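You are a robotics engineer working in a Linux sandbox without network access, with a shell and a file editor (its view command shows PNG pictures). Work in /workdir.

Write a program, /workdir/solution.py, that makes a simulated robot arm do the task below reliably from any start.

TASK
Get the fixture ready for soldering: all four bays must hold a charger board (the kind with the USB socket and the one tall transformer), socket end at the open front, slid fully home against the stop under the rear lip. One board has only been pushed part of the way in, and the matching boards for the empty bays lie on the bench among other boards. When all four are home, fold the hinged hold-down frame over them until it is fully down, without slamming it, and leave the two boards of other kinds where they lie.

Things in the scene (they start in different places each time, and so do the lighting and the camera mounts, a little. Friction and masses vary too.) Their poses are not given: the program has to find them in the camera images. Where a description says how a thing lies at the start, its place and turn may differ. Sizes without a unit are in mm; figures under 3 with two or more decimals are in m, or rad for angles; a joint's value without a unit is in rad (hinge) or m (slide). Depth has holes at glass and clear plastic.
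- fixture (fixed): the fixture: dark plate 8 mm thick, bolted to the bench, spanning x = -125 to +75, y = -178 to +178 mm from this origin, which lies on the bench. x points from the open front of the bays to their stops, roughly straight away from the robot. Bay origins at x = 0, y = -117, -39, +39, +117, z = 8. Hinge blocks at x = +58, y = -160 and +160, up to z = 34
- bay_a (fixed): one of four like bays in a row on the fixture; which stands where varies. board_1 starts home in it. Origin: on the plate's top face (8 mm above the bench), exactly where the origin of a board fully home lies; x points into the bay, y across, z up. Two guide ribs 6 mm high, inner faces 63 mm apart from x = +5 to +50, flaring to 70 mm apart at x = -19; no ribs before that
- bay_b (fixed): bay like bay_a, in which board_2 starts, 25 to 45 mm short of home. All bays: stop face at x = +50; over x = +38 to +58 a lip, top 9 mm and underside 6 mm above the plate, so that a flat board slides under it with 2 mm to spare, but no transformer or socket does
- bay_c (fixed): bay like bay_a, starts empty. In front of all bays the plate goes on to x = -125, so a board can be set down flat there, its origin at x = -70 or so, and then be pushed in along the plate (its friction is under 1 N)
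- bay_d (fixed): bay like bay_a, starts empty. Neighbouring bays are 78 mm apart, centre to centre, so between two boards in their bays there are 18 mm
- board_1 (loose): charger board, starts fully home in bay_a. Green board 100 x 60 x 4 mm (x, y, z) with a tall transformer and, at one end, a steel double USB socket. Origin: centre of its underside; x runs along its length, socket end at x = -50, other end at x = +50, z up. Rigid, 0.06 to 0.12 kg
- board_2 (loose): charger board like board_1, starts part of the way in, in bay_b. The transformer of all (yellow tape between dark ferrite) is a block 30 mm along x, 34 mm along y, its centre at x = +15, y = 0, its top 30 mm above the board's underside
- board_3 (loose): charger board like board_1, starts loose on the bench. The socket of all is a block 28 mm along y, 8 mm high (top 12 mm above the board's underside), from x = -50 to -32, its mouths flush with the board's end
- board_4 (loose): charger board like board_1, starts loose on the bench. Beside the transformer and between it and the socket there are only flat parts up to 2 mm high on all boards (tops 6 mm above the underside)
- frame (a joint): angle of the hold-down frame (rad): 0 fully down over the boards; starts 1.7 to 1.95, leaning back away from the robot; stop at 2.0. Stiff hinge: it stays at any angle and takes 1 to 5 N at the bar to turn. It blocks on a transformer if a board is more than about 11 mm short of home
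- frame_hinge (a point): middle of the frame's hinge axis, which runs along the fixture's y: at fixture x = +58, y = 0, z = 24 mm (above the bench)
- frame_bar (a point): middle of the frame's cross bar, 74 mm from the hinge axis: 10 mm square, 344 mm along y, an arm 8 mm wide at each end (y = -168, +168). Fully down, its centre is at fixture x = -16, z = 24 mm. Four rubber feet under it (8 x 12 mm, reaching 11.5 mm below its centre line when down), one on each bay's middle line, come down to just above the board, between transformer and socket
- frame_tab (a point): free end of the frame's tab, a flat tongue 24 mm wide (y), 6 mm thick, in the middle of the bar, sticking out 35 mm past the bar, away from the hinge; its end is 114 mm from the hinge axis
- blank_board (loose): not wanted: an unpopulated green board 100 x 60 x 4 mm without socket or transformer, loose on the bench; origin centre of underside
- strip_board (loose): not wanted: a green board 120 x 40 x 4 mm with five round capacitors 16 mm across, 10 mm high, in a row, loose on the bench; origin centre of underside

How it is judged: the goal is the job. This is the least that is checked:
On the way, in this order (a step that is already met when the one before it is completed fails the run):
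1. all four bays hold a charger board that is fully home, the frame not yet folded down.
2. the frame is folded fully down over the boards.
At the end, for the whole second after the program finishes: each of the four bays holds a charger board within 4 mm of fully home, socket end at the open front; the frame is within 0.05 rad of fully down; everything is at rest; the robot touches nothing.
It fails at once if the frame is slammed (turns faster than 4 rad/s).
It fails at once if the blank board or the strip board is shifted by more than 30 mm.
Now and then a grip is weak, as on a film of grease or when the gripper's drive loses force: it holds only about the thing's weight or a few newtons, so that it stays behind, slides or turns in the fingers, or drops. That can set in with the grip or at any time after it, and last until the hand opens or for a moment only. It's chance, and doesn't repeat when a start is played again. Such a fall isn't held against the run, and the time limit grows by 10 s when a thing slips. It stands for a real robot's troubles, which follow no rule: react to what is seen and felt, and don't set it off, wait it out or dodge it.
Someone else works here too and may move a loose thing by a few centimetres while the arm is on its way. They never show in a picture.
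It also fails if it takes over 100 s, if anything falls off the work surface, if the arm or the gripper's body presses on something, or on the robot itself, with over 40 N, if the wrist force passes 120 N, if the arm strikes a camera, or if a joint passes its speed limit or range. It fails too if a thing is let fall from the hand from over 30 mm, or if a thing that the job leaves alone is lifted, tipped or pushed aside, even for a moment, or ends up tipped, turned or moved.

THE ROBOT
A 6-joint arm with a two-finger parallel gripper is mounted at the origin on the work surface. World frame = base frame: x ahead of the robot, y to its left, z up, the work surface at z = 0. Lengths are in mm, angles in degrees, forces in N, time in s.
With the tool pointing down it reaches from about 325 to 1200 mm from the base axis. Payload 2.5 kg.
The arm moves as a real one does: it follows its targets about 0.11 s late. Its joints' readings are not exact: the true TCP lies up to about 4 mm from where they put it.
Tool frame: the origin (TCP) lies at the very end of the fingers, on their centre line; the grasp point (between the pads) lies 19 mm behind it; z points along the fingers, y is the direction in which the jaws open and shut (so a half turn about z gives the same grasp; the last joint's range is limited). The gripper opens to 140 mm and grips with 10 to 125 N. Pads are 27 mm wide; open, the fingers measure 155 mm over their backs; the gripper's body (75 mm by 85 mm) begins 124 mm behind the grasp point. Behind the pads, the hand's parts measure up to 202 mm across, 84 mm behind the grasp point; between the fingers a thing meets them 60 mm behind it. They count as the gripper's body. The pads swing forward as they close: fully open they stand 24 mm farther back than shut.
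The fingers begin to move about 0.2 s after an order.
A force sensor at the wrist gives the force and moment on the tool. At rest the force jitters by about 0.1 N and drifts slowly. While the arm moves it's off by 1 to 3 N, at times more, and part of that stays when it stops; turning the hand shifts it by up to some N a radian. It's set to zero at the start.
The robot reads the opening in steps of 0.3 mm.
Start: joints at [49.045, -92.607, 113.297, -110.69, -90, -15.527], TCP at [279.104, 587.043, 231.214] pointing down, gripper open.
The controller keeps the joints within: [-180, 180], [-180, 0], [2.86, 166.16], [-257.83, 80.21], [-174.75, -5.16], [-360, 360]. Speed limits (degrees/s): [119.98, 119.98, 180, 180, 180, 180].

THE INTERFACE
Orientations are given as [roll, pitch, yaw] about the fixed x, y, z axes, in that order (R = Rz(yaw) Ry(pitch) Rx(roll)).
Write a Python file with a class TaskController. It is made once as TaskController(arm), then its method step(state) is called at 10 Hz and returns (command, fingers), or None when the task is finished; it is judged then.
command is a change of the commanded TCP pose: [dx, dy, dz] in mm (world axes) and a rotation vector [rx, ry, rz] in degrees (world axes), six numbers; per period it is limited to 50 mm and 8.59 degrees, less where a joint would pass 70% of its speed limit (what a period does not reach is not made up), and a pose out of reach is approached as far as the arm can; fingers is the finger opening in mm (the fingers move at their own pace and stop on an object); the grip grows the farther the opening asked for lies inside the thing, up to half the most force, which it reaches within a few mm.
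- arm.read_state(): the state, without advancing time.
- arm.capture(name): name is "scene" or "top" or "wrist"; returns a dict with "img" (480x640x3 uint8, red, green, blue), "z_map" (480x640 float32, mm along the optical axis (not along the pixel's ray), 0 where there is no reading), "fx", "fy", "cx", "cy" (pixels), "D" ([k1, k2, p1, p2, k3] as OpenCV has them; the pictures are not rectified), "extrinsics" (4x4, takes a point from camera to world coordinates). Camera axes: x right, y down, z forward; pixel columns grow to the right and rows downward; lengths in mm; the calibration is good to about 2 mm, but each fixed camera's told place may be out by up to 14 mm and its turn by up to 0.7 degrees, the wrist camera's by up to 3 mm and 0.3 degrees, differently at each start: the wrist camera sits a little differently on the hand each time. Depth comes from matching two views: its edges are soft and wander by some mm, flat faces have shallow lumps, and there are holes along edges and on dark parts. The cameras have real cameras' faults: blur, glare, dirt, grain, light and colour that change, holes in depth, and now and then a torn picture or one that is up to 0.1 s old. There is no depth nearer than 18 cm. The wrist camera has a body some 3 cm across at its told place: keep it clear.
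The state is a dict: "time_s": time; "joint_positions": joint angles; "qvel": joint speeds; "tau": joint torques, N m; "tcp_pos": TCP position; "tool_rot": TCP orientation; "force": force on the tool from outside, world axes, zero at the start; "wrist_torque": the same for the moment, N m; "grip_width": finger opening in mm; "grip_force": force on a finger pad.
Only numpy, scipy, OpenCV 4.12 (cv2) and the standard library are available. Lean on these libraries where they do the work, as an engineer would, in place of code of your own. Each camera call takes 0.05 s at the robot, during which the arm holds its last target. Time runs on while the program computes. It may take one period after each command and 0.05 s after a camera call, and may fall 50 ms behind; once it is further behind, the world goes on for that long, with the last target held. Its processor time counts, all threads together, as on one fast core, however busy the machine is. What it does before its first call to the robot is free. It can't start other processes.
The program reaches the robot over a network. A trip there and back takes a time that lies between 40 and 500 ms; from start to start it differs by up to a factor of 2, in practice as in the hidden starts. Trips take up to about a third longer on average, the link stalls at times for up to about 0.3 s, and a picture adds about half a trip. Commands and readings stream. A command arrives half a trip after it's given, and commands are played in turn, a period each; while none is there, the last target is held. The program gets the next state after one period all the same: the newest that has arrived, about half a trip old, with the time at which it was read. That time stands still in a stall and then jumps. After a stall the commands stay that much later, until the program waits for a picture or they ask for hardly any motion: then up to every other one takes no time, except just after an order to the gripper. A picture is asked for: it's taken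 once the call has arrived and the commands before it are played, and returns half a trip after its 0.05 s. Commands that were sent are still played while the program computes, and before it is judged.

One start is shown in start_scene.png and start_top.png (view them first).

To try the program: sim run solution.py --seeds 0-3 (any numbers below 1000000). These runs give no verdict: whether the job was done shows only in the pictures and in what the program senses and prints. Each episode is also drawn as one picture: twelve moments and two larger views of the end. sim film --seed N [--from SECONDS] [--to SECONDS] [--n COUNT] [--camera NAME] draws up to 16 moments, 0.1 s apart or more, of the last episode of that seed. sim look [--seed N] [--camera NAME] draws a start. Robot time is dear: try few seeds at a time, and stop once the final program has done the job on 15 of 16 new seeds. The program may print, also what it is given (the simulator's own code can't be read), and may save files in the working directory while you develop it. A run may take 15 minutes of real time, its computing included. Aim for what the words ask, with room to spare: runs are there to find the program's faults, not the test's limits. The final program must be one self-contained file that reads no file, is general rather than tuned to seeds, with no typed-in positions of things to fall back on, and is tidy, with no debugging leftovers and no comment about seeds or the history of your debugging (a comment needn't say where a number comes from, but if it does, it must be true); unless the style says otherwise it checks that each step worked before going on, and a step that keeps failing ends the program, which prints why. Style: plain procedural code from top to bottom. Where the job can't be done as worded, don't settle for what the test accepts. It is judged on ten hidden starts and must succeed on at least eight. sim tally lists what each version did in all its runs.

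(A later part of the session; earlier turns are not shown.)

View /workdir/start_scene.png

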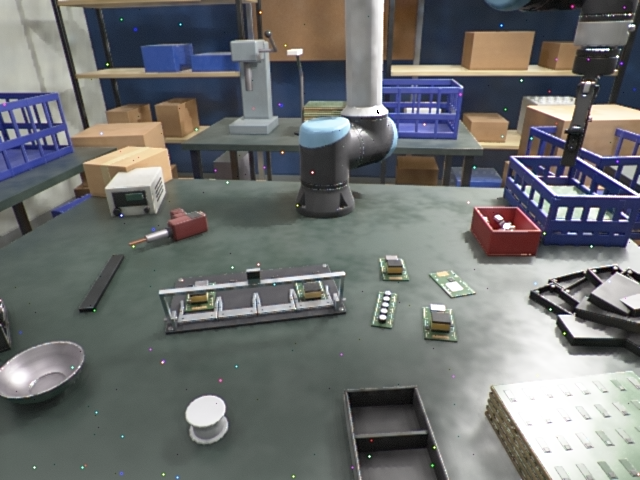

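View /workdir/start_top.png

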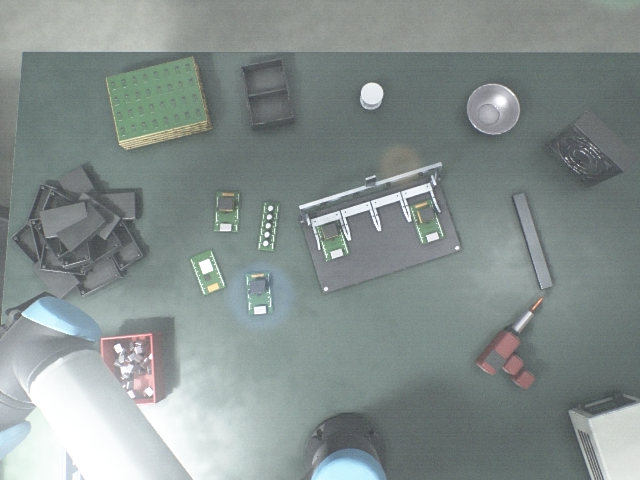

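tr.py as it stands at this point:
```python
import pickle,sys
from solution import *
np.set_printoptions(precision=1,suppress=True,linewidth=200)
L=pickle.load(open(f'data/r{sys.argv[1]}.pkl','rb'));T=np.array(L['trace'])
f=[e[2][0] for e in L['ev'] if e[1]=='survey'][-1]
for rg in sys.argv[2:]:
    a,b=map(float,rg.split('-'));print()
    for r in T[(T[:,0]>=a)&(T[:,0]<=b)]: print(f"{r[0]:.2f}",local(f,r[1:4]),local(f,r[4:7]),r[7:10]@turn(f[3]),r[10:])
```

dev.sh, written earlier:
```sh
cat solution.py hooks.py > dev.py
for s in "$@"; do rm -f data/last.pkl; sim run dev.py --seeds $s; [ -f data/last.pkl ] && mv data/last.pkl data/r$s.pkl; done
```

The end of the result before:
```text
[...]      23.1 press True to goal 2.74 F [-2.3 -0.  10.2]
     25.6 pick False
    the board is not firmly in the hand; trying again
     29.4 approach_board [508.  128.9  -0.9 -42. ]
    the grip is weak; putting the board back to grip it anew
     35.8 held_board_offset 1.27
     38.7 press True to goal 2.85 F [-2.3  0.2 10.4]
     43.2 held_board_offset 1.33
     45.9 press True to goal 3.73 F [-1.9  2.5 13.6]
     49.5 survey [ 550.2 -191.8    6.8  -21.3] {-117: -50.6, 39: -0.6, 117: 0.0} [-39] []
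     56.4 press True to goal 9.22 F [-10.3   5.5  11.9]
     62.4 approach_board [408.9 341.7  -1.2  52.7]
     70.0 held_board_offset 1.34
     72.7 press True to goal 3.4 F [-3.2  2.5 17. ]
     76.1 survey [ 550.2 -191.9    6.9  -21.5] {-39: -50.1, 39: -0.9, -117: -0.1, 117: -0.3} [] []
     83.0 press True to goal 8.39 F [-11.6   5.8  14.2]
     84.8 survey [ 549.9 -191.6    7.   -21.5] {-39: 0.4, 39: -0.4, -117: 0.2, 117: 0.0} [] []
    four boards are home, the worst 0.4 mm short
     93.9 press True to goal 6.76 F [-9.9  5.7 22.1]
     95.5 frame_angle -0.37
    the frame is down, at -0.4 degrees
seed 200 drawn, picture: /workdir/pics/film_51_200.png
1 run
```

```bash
cd /workdir; python3 tr.py 200 23-25.7 38.6-41.3
```

```text

23.05 [-146.1  277.8    3.1] [-146.3  277.7    4.1] [-1.9 -0.2  8.5] [33.9  4.9]
23.15 [-145.8  277.9    2.8] [-146.3  277.7    4.1] [-2.1 -0.8 10.2] [33.9  5.1]
23.25 [-145.8  277.9    2.6] [-146.3  277.7    4.1] [ 1.3 -0.   2.7] [33.9  4.6]
23.35 [-146.4  277.7    3.4] [-146.3  277.7    4.1] [ 0.4  0.3 -1.1] [33.9  4.1]
23.45 [-146.4  277.7    4. ] [-146.3  277.7    4.1] [-0.   0.1 -0.9] [33.9  4.1]
23.54 [-146.4  277.7    4. ] [-146.3  277.7    4.1] [-0.1  0.1 -0. ] [47.8  0. ]
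23.65 [-146.3  277.7    4.1] [-146.3  277.7    3.1] [-0.  -0.  -0.1] [58.1  0. ]
23.75 [-146.4  277.7    4.1] [-146.3  277.7    3.1] [ 0.  0. -0.] [58.1  0. ]
23.85 [-146.3  277.8    4. ] [-146.3  277.7    3.1] [-0.1 -0.2  0. ] [58.1  0. ]
23.95 [-146.3  277.7    3.4] [-146.3  277.7    3.1] [ 0.   0.1 -0. ] [58.1  0. ]
24.05 [-146.4  277.7    3.2] [-146.3  277.7    3.1] [-0.   0.1 -0.1] [58.1  0. ]
24.15 [-146.4  277.7    3.1] [-146.3  277.7    3.1] [ 0.1  0.  -0. ] [41.8  0. ]
24.25 [-145.8  277.9    3.5] [-146.3  277.7    3.1] [0.5 0.3 5.4] [30.9 63.5]
24.34 [-145.8  277.9    3.6] [-146.3  277.7    5.4] [0.3 0.3 5.7] [30.9 63.4]
24.45 [-145.8  277.9    3.5] [-146.3  277.7   11.9] [ 0.5 -0.3  0.6] [31.9 47. ]
24.54 [-146.2  277.8    3.4] [-146.3  277.7   21.6] [-0.1 -0.3 -0.6] [33.5  8.1]
24.65 [-146.5  277.7    5.2] [-146.3  277.7   33.1] [ 0.3  0.  -2. ] [33.5  7.3]
24.75 [-146.6  277.6   10.6] [-146.3  277.7   44.6] [ 0.7  0.4 -1.7] [33.5  6.5]
24.85 [-146.5  277.7   19.4] [-146.3  277.7   54.3] [ 0.9 -0.9 -0.1] [33.5  4.8]
24.94 [-146.4  277.7   29.4] [-146.3  277.7   60.8] [-0.4 -0.7 -0.3] [22.2  0. ]
25.04 [-146.3  277.8   40.7] [-146.3  277.7   63. ] [ 0.2 -0.5  0. ] [21.9  0. ]
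25.15 [-146.2  277.8   51.6] [-146.3  277.7   63. ] [0.5 0.6 1. ] [21.9  0. ]
25.25 [-146.2  277.8   58.8] [-146.3  277.7   63. ] [-0.3  0.7  0.4] [21.9  0. ]
25.35 [-146.2  277.8   62.3] [-146.3  277.7   63. ] [-0.2 -0.2  0.5] [21.9  0. ]
25.38 [-146.2  277.8   62.6] [-146.3  277.7   63. ] [-0.2 -0.3  0.4] [21.9  0. ]
25.38 [-146.2  277.8   62.6] [-146.3  277.7   63. ] [-0.2 -0.3  0.4] [21.9  0. ]
25.64 [-146.3  277.7   63. ] [-146.3  277.7   63. ] [-0.   0.1 -0. ] [21.9  0. ]

38.62 [-146.1  278.9    3.1] [-146.2  278.9    4.1] [-1.6 -0.7  7.2] [33.9  4.8]
38.73 [-145.7  279.     2.9] [-146.2  278.9    4.1] [-2.2 -0.7 10.4] [33.9  5.1]
38.82 [-145.6  279.     2.7] [-146.2  278.9    4.1] [-1.5 -0.4  9.6] [33.9  5.1]
38.92 [-146.2  278.9    3.4] [-146.2  278.9    4.1] [-0.2  0.3 -1.2] [33.9  4.1]
39.02 [-146.2  278.9    4. ] [-146.2  278.9    4.1] [-0.1 -0.2 -0.7] [33.9  4.1]
39.12 [-146.2  278.9    4.1] [-146.2  278.9    4.1] [-0.1 -0.   0.1] [45.8  0. ]
39.22 [-146.2  278.9    4.1] [-146.2  278.9    3.1] [-0.3  0.1 -0.1] [58.1  0. ]
39.33 [-146.2  278.9    4.1] [-146.2  278.9    3.1] [-0.1  0.1 -0.1] [58.1  0. ]
39.42 [-146.2  278.9    4. ] [-146.2  278.9    3.1] [-0.2 -0.   0.2] [58.1  0. ]
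39.52 [-146.2  278.9    3.5] [-146.2  278.9    3.1] [-0.2 -0.  -0.2] [58.1  0. ]
39.62 [-146.2  278.9    3.2] [-146.2  278.9    3.1] [-0.2 -0.1 -0.2] [58.1  0. ]
39.73 [-146.2  278.9    3.1] [-146.2  278.9    3.1] [-0.1  0.  -0.2] [43.8  0. ]
39.83 [-145.7  279.1    3.5] [-146.2  278.9    3.1] [0.6 0.2 6.8] [30.9 63.6]
39.92 [-145.7  279.1    3.5] [-146.2  278.9    5.4] [0.1 0.2 5.8] [30.9 63.5]
40.02 [-145.7  279.1    3.5] [-146.2  278.9   11.9] [0.1 0.3 5.7] [30.9 63.5]
40.12 [-145.8  279.     3.6] [-146.2  278.9   21.6] [ 0.1  0.  -0.2] [30.9 62.9]
40.23 [-146.4  278.8    4.9] [-146.2  278.9   33.1] [-0.5  0.3 -1.4] [30.9 62.9]
40.33 [-146.4  278.8   10. ] [-146.2  278.9   44.6] [-1.1  0.3 -1.4] [30.9 62.9]
40.42 [-146.4  278.8   18.6] [-146.2  278.9   54.3] [-1.   0.4 -1.6] [30.9 62.9]
40.52 [-146.3  278.9   29.3] [-146.2  278.9   60.8] [ 1.2  0.5 -1.2] [30.9 62.9]
40.62 [-146.2  278.9   40.7] [-146.2  278.9   63. ] [-0.7 -1.  -1.2] [30.9 62.9]
40.73 [-146.1  278.9   50.8] [-146.2  278.9   63. ] [ 0.1 -0.7 -1.1] [30.9 62.9]
40.82 [-146.1  279.    57.8] [-146.2  278.9   63. ] [-0.7  0.2 -0.7] [30.9 62.9]
40.92 [-146.1  279.    62. ] [-146.2  278.9   63. ] [ 0.3  0.3 -1.2] [30.9 62.9]
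41.02 [-146.2  278.9   62.9] [-145.6  276.2   63. ] [ 0.1 -0.2 -1.2] [30.9 62.9]
41.12 [-146.3  278.9   63. ] [-143.9  268.2   63. ] [ 0.2 -0.1 -1.3] [30.9 62.9]
41.23 [-146.2  278.7   63. ] [-141.2  255.    63. ] [-0.4  0.6 -0.9] [30.9 62.9]
```

```bash
cd /workdir; md5sum solution.py; sim run solution.py --seeds 300-307 | grep -v drawn
```

```text
6c26bbe044d408fd7f3b61398b04f90b  solution.py
seed 300: ran (75.43 s, 2.44 s of it while the program computed)
  peaks (forces smoothed over 0.04 s; joint_speed as a share of its limit): {'wrist_N': 21.85, 'joint_speed': 0.51}; upsets: ['board_3 was moved 15 mm at 37.6 s']
  printed:
    four boards are home, the worst 0.3 mm short
    the frame is down, at -0.5 degrees
seed 301: ran (73.22 s, 2.99 s of it while the program computed)
  peaks (forces smoothed over 0.04 s; joint_speed as a share of its limit): {'wrist_N': 23.8, 'joint_speed': 0.53}; upsets: ['board_3 was moved 23 mm at 1.9 s']
  printed:
    four boards are home, the worst 0.0 mm short
    the frame is down, at -0.4 degrees
seed 302: ran (72.83 s, 2.84 s of it while the program computed)
  peaks (forces smoothed over 0.04 s; joint_speed as a share of its limit): {'wrist_N': 23.3, 'joint_speed': 0.45}; upsets: ['board_3 was moved 35 mm at 1.3 s']
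  printed:
    four boards are home, the worst 0.4 mm short
    the frame is down, at -0.4 degrees
seed 303: ran (71.92 s, 2.51 s of it while the program computed)
  peaks (forces smoothed over 0.04 s; joint_speed as a share of its limit): {'wrist_N': 33.03, 'joint_speed': 0.53}
  printed:
    four boards are home, the worst 0.4 mm short
    the frame is down, at -0.4 degrees
seed 304: ran (76.62 s, 2.93 s of it while the program computed)
  peaks (forces smoothed over 0.04 s; joint_speed as a share of its limit): {'wrist_N': 31.97, 'joint_speed': 0.54}
  printed:
    the board is not firmly in the hand; trying again
    four boards are home, the worst 0.6 mm short
    the frame is down, at -0.4 degrees
seed 305: ran (74.37 s, 2.72 s of it while the program computed)
  peaks (forces smoothed over 0.04 s; joint_speed as a share of its limit): {'wrist_N': 27.34, 'joint_speed': 0.47}; upsets: ['board_3 was moved 32 mm at 1.7 s']
  printed:
    four boards are home, the worst 0.5 mm short
    the frame is down, at -0.4 degrees
seed 306: ran (72.84 s, 2.28 s of it while the program computed)
  peaks (forces smoothed over 0.04 s; joint_speed as a share of its limit): {'wrist_N': 25.85, 'joint_speed': 0.6}; upsets: ['board_3 was moved 31 mm at 2.1 s']
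  printed:
    four boards are home, the worst 0.0 mm short
    the frame is down, at -0.5 degrees
seed 307: ran (72.85 s, 3.16 s of it while the program computed)
  peaks (forces smoothed over 0.04 s; joint_speed as a share of its limit): {'wrist_N': 29.71, 'joint_speed': 0.5}
  printed:
    four boards are home, the worst 0.8 mm short
    the frame is down, at -0.4 degrees
8 run
```

```bash
cd /workdir; sim run solution.py --seeds 308-315 | grep -v drawn
python3 - <<'E'
import cv2,glob,numpy as np
I=[cv2.imread(glob.glob(f'/workdir/pics/film_*_{s}.png')[0]) for s in range(300,316)]
W=[cv2.resize(i[675:975,:600],(480,240),interpolation=cv2.INTER_AREA) for i in I]
cv2.imwrite('/workdir/m.png',np.vstack([np.hstack(W[k:k+4]) for k in range(0,16,4)]))
S=[cv2.resize(np.hstack([i[100:190,130:270],i[550:640,1030:1170]]),None,fx=1.75,fy=1.75,interpolation=cv2.INTER_CUBIC) for i in I]
S=[cv2.copyMakeBorder(s,3,3,4,4,cv2.BORDER_CONSTANT,value=(255,255,255)) for s in S]
cv2.imwrite('/workdir/m2.png',np.vstack([np.hstack(S[k:k+4]) for k in range(0,16,4)]))
E
```

View /workdir/m.png

View /workdir/m2.png

```text
seed 308: ran (68.68 s, 2.74 s of it while the program computed)
  peaks (forces smoothed over 0.04 s; joint_speed as a share of its limit): {'wrist_N': 28.95, 'joint_speed': 0.54}; upsets: ['board_3 was moved 21 mm at 1.2 s']
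  printed:
    four boards are home, the worst 0.3 mm short
    the frame is down, at -0.6 degrees
seed 309: ran (99.92 s, 4.45 s of it while the program computed)
  peaks (forces smoothed over 0.04 s; joint_speed as a share of its limit): {'wrist_N': 28.57, 'joint_speed': 0.45}
  printed:
    the grip is weak; putting the board back to grip it anew
    the board is not firmly in the hand; trying again
    the grip is weak; putting the board back to grip it anew
    the board is not firmly in the hand; trying again
    four boards are home, the worst 0.5 mm short
    the frame is down, at -0.5 degrees
seed 310: ran (70.28 s, 2.77 s of it while the program computed)
  peaks (forces smoothed over 0.04 s; joint_speed as a share of its limit): {'wrist_N': 22.31, 'joint_speed': 0.45}
  printed:
    four boards are home, the worst 0.8 mm short
    the frame is down, at -0.4 degrees
seed 311: ran (72.36 s, 2.83 s of it while the program computed)
  peaks (forces smoothed over 0.04 s; joint_speed as a share of its limit): {'wrist_N': 28.98, 'joint_speed': 0.51}
  printed:
    four boards are home, the worst 0.3 mm short
    the frame is down, at -0.4 degrees
seed 312: ran (69.46 s, 2.37 s of it while the program computed)
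  peaks (forces smoothed over 0.04 s; joint_speed as a share of its limit): {'wrist_N': 24.81, 'joint_speed': 0.56}; upsets: ['board_3 was moved 31 mm at 12.0 s']
  printed:
    four boards are home, the worst 1.0 mm short
    the frame is down, at -0.4 degrees
seed 313: ran (72.33 s, 2.76 s of it while the program computed)
  peaks (forces smoothed over 0.04 s; joint_speed as a share of its limit): {'wrist_N': 31.72, 'joint_speed': 0.55}; upsets: ['board_3 was moved 16 mm at 1.2 s']
  printed:
    four boards are home, the worst 0.0 mm short
    the frame is down, at -0.4 degrees
seed 314: ran (73.23 s, 2.65 s of it while the program computed)
  peaks (forces smoothed over 0.04 s; joint_speed as a share of its limit): {'wrist_N': 23.89, 'joint_speed': 0.51}; upsets: ['board_3 was moved 18 mm at 11.2 s']
  printed:
    four boards are home, the worst 0.2 mm short
    the frame is down, at -0.4 degrees
seed 315: ran (75.23 s, 3.0 s of it while the program computed)
  peaks (forces smoothed over 0.04 s; joint_speed as a share of its limit): {'wrist_N': 31.16, 'joint_speed': 0.51}
  printed:
    four boards are home, the worst 0.1 mm short
    the frame is down, at -0.5 degrees
8 run
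```

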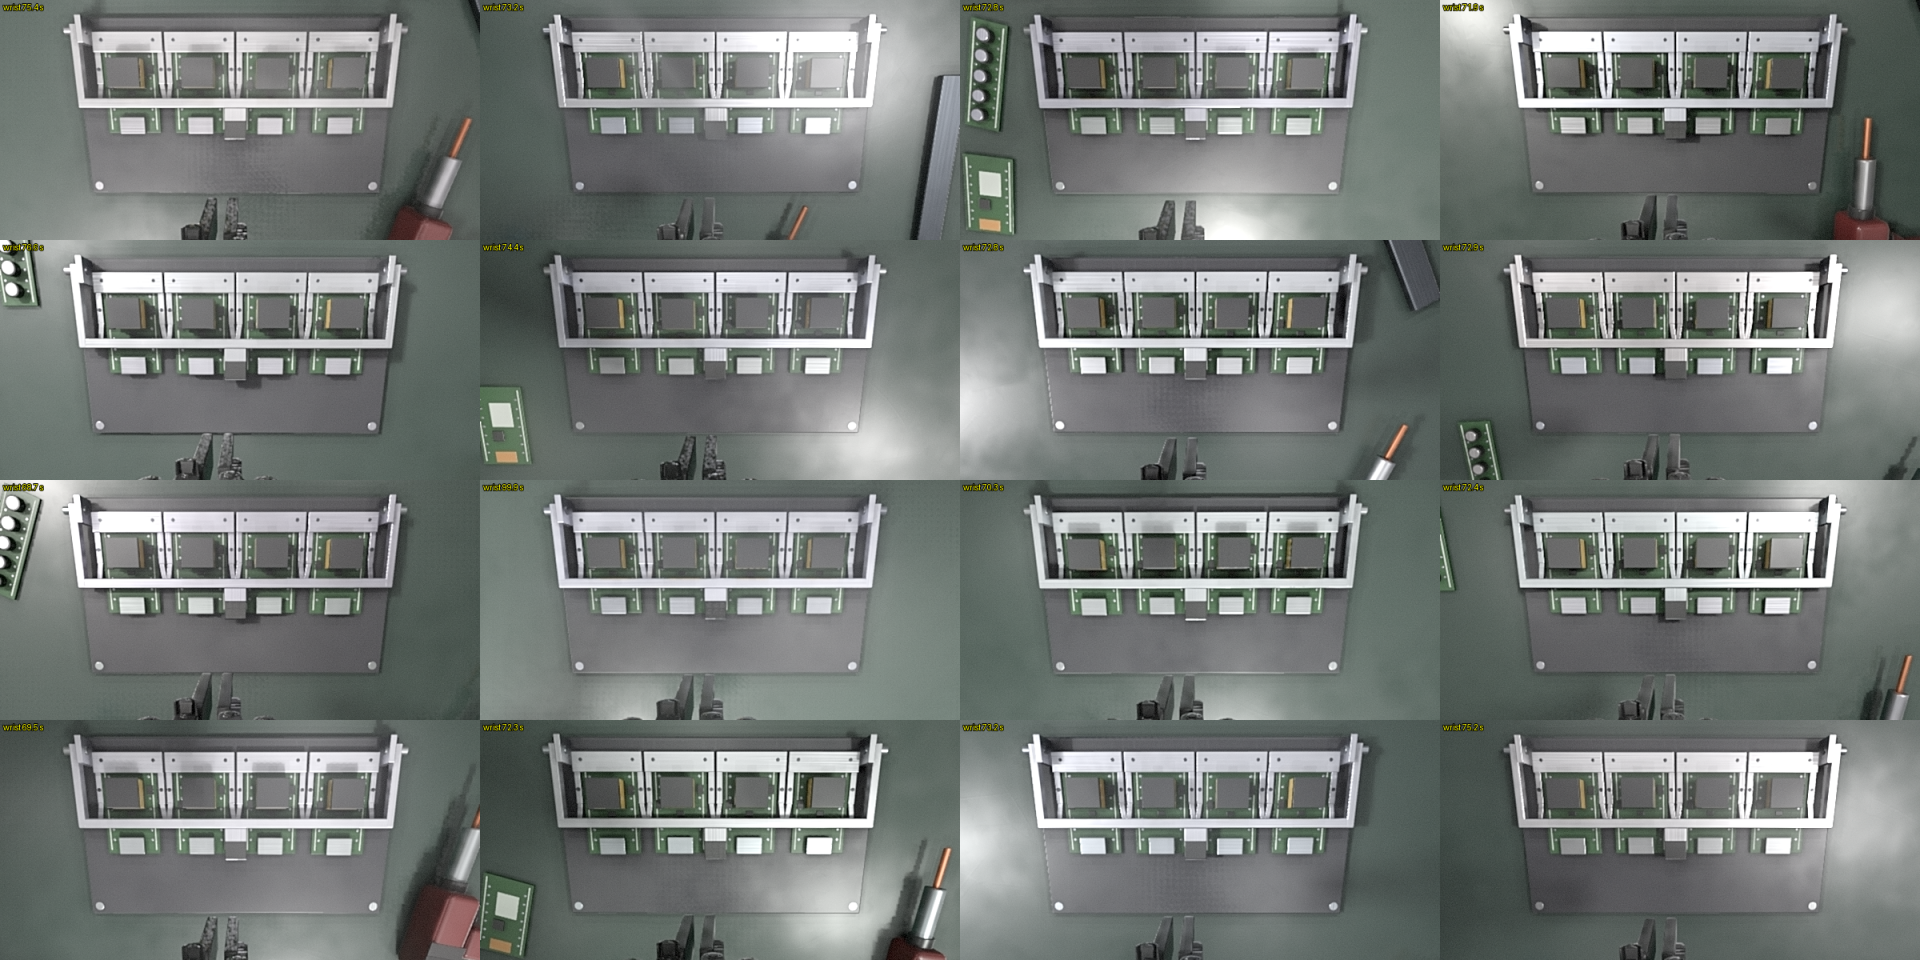

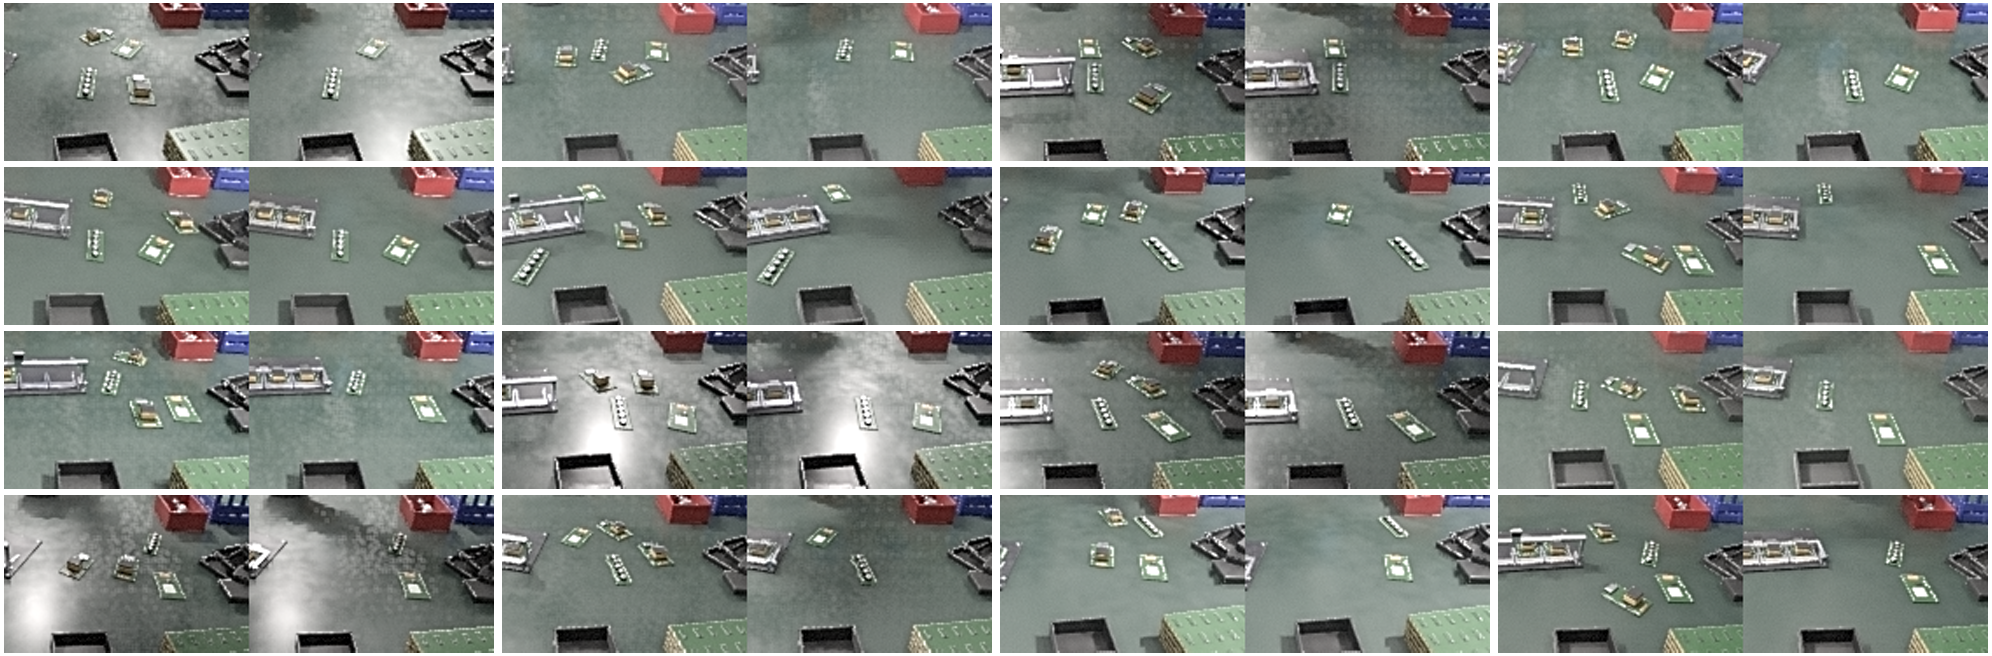

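```bash
cd /workdir; cp $(sim film --seed 309 --from 15 --to 72 --n 16 --camera wrist | awk '{print $2}') /tmp/m309.png; sim tally | tail -40; mkdir -p dev; mv an.py base.py dev.py dev.sh dev_inject.py ed.py grab*.py hooks.py inj* per.py t[0-9r].py tmpsol.py v1.py m.png m2.png data dev/; rm -rf __pycache__; ls; md5sum solution.py; grep -nE 'open\(|pickle|seed' solution.py
```

View /tmp/m309.png

```text
versions 1-4: 22 runs
version 5, dev.py: 2 runs, on seeds 0-1; peak wrist force 40 N, highest fall 0 mm, largest shift of a thing to be left alone 0 mm
version 6, dev.py: 4 runs, on seeds 2,4-5,9; peak wrist force 31 N, highest fall 0 mm, largest shift of a thing to be left alone 0 mm
version 7, dev_inject.py: 1 runs, on seeds 6; peak wrist force 31 N, highest fall 0 mm, largest shift of a thing to be left alone 0 mm
version 8, dev_inject.py: 1 runs, on seeds 7; peak wrist force 25 N, highest fall 20 mm, largest shift of a thing to be left alone 0 mm
version 9, dev.py: 4 runs, on seeds 11,22,32-33; peak wrist force 30 N, highest fall 0 mm, largest shift of a thing to be left alone 0 mm
version 10, dev_inject.py: 1 runs, on seeds 31; peak wrist force 26 N, highest fall 35 mm, largest shift of a thing to be left alone 0 mm
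version 11, dev_inject.py: 1 runs, on seeds 15; peak wrist force 28 N, highest fall 25 mm, largest shift of a thing to be left alone 0 mm
version 12, dev_inject.py: 1 runs, on seeds 12; peak wrist force 27 N, highest fall 0 mm, largest shift of a thing to be left alone 0 mm
version 13, dev.py: 5 runs, on seeds 53,58,60,67,96; peak wrist force 30 N, highest fall 0 mm, largest shift of a thing to be left alone 0 mm
version 14, solution.py: 8 runs, on seeds 200-207; peak wrist force 34 N, highest fall 0 mm, largest shift of a thing to be left alone 0 mm
version 15, dev_inject.py: 1 runs, on seeds 200; peak wrist force 29 N, highest fall 0 mm, largest shift of a thing to be left alone 0 mm
version 16, solution.py as it stands: 16 runs, on seeds 300-315; peak wrist force 33 N, highest fall 0 mm, largest shift of a thing to be left alone 0 mm
dev
pics
solution.py
start_scene.png
start_top.png
6c26bbe044d408fd7f3b61398b04f90b  solution.py
```

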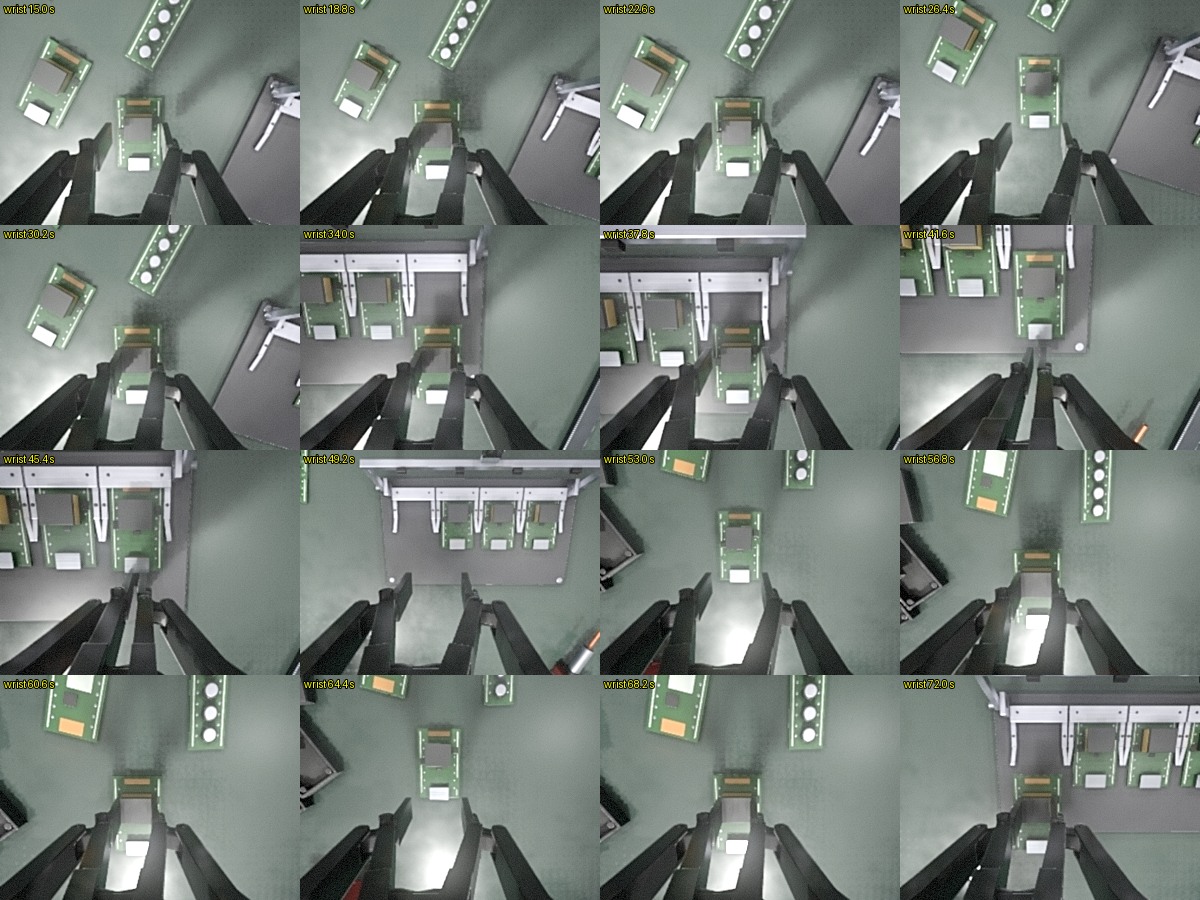

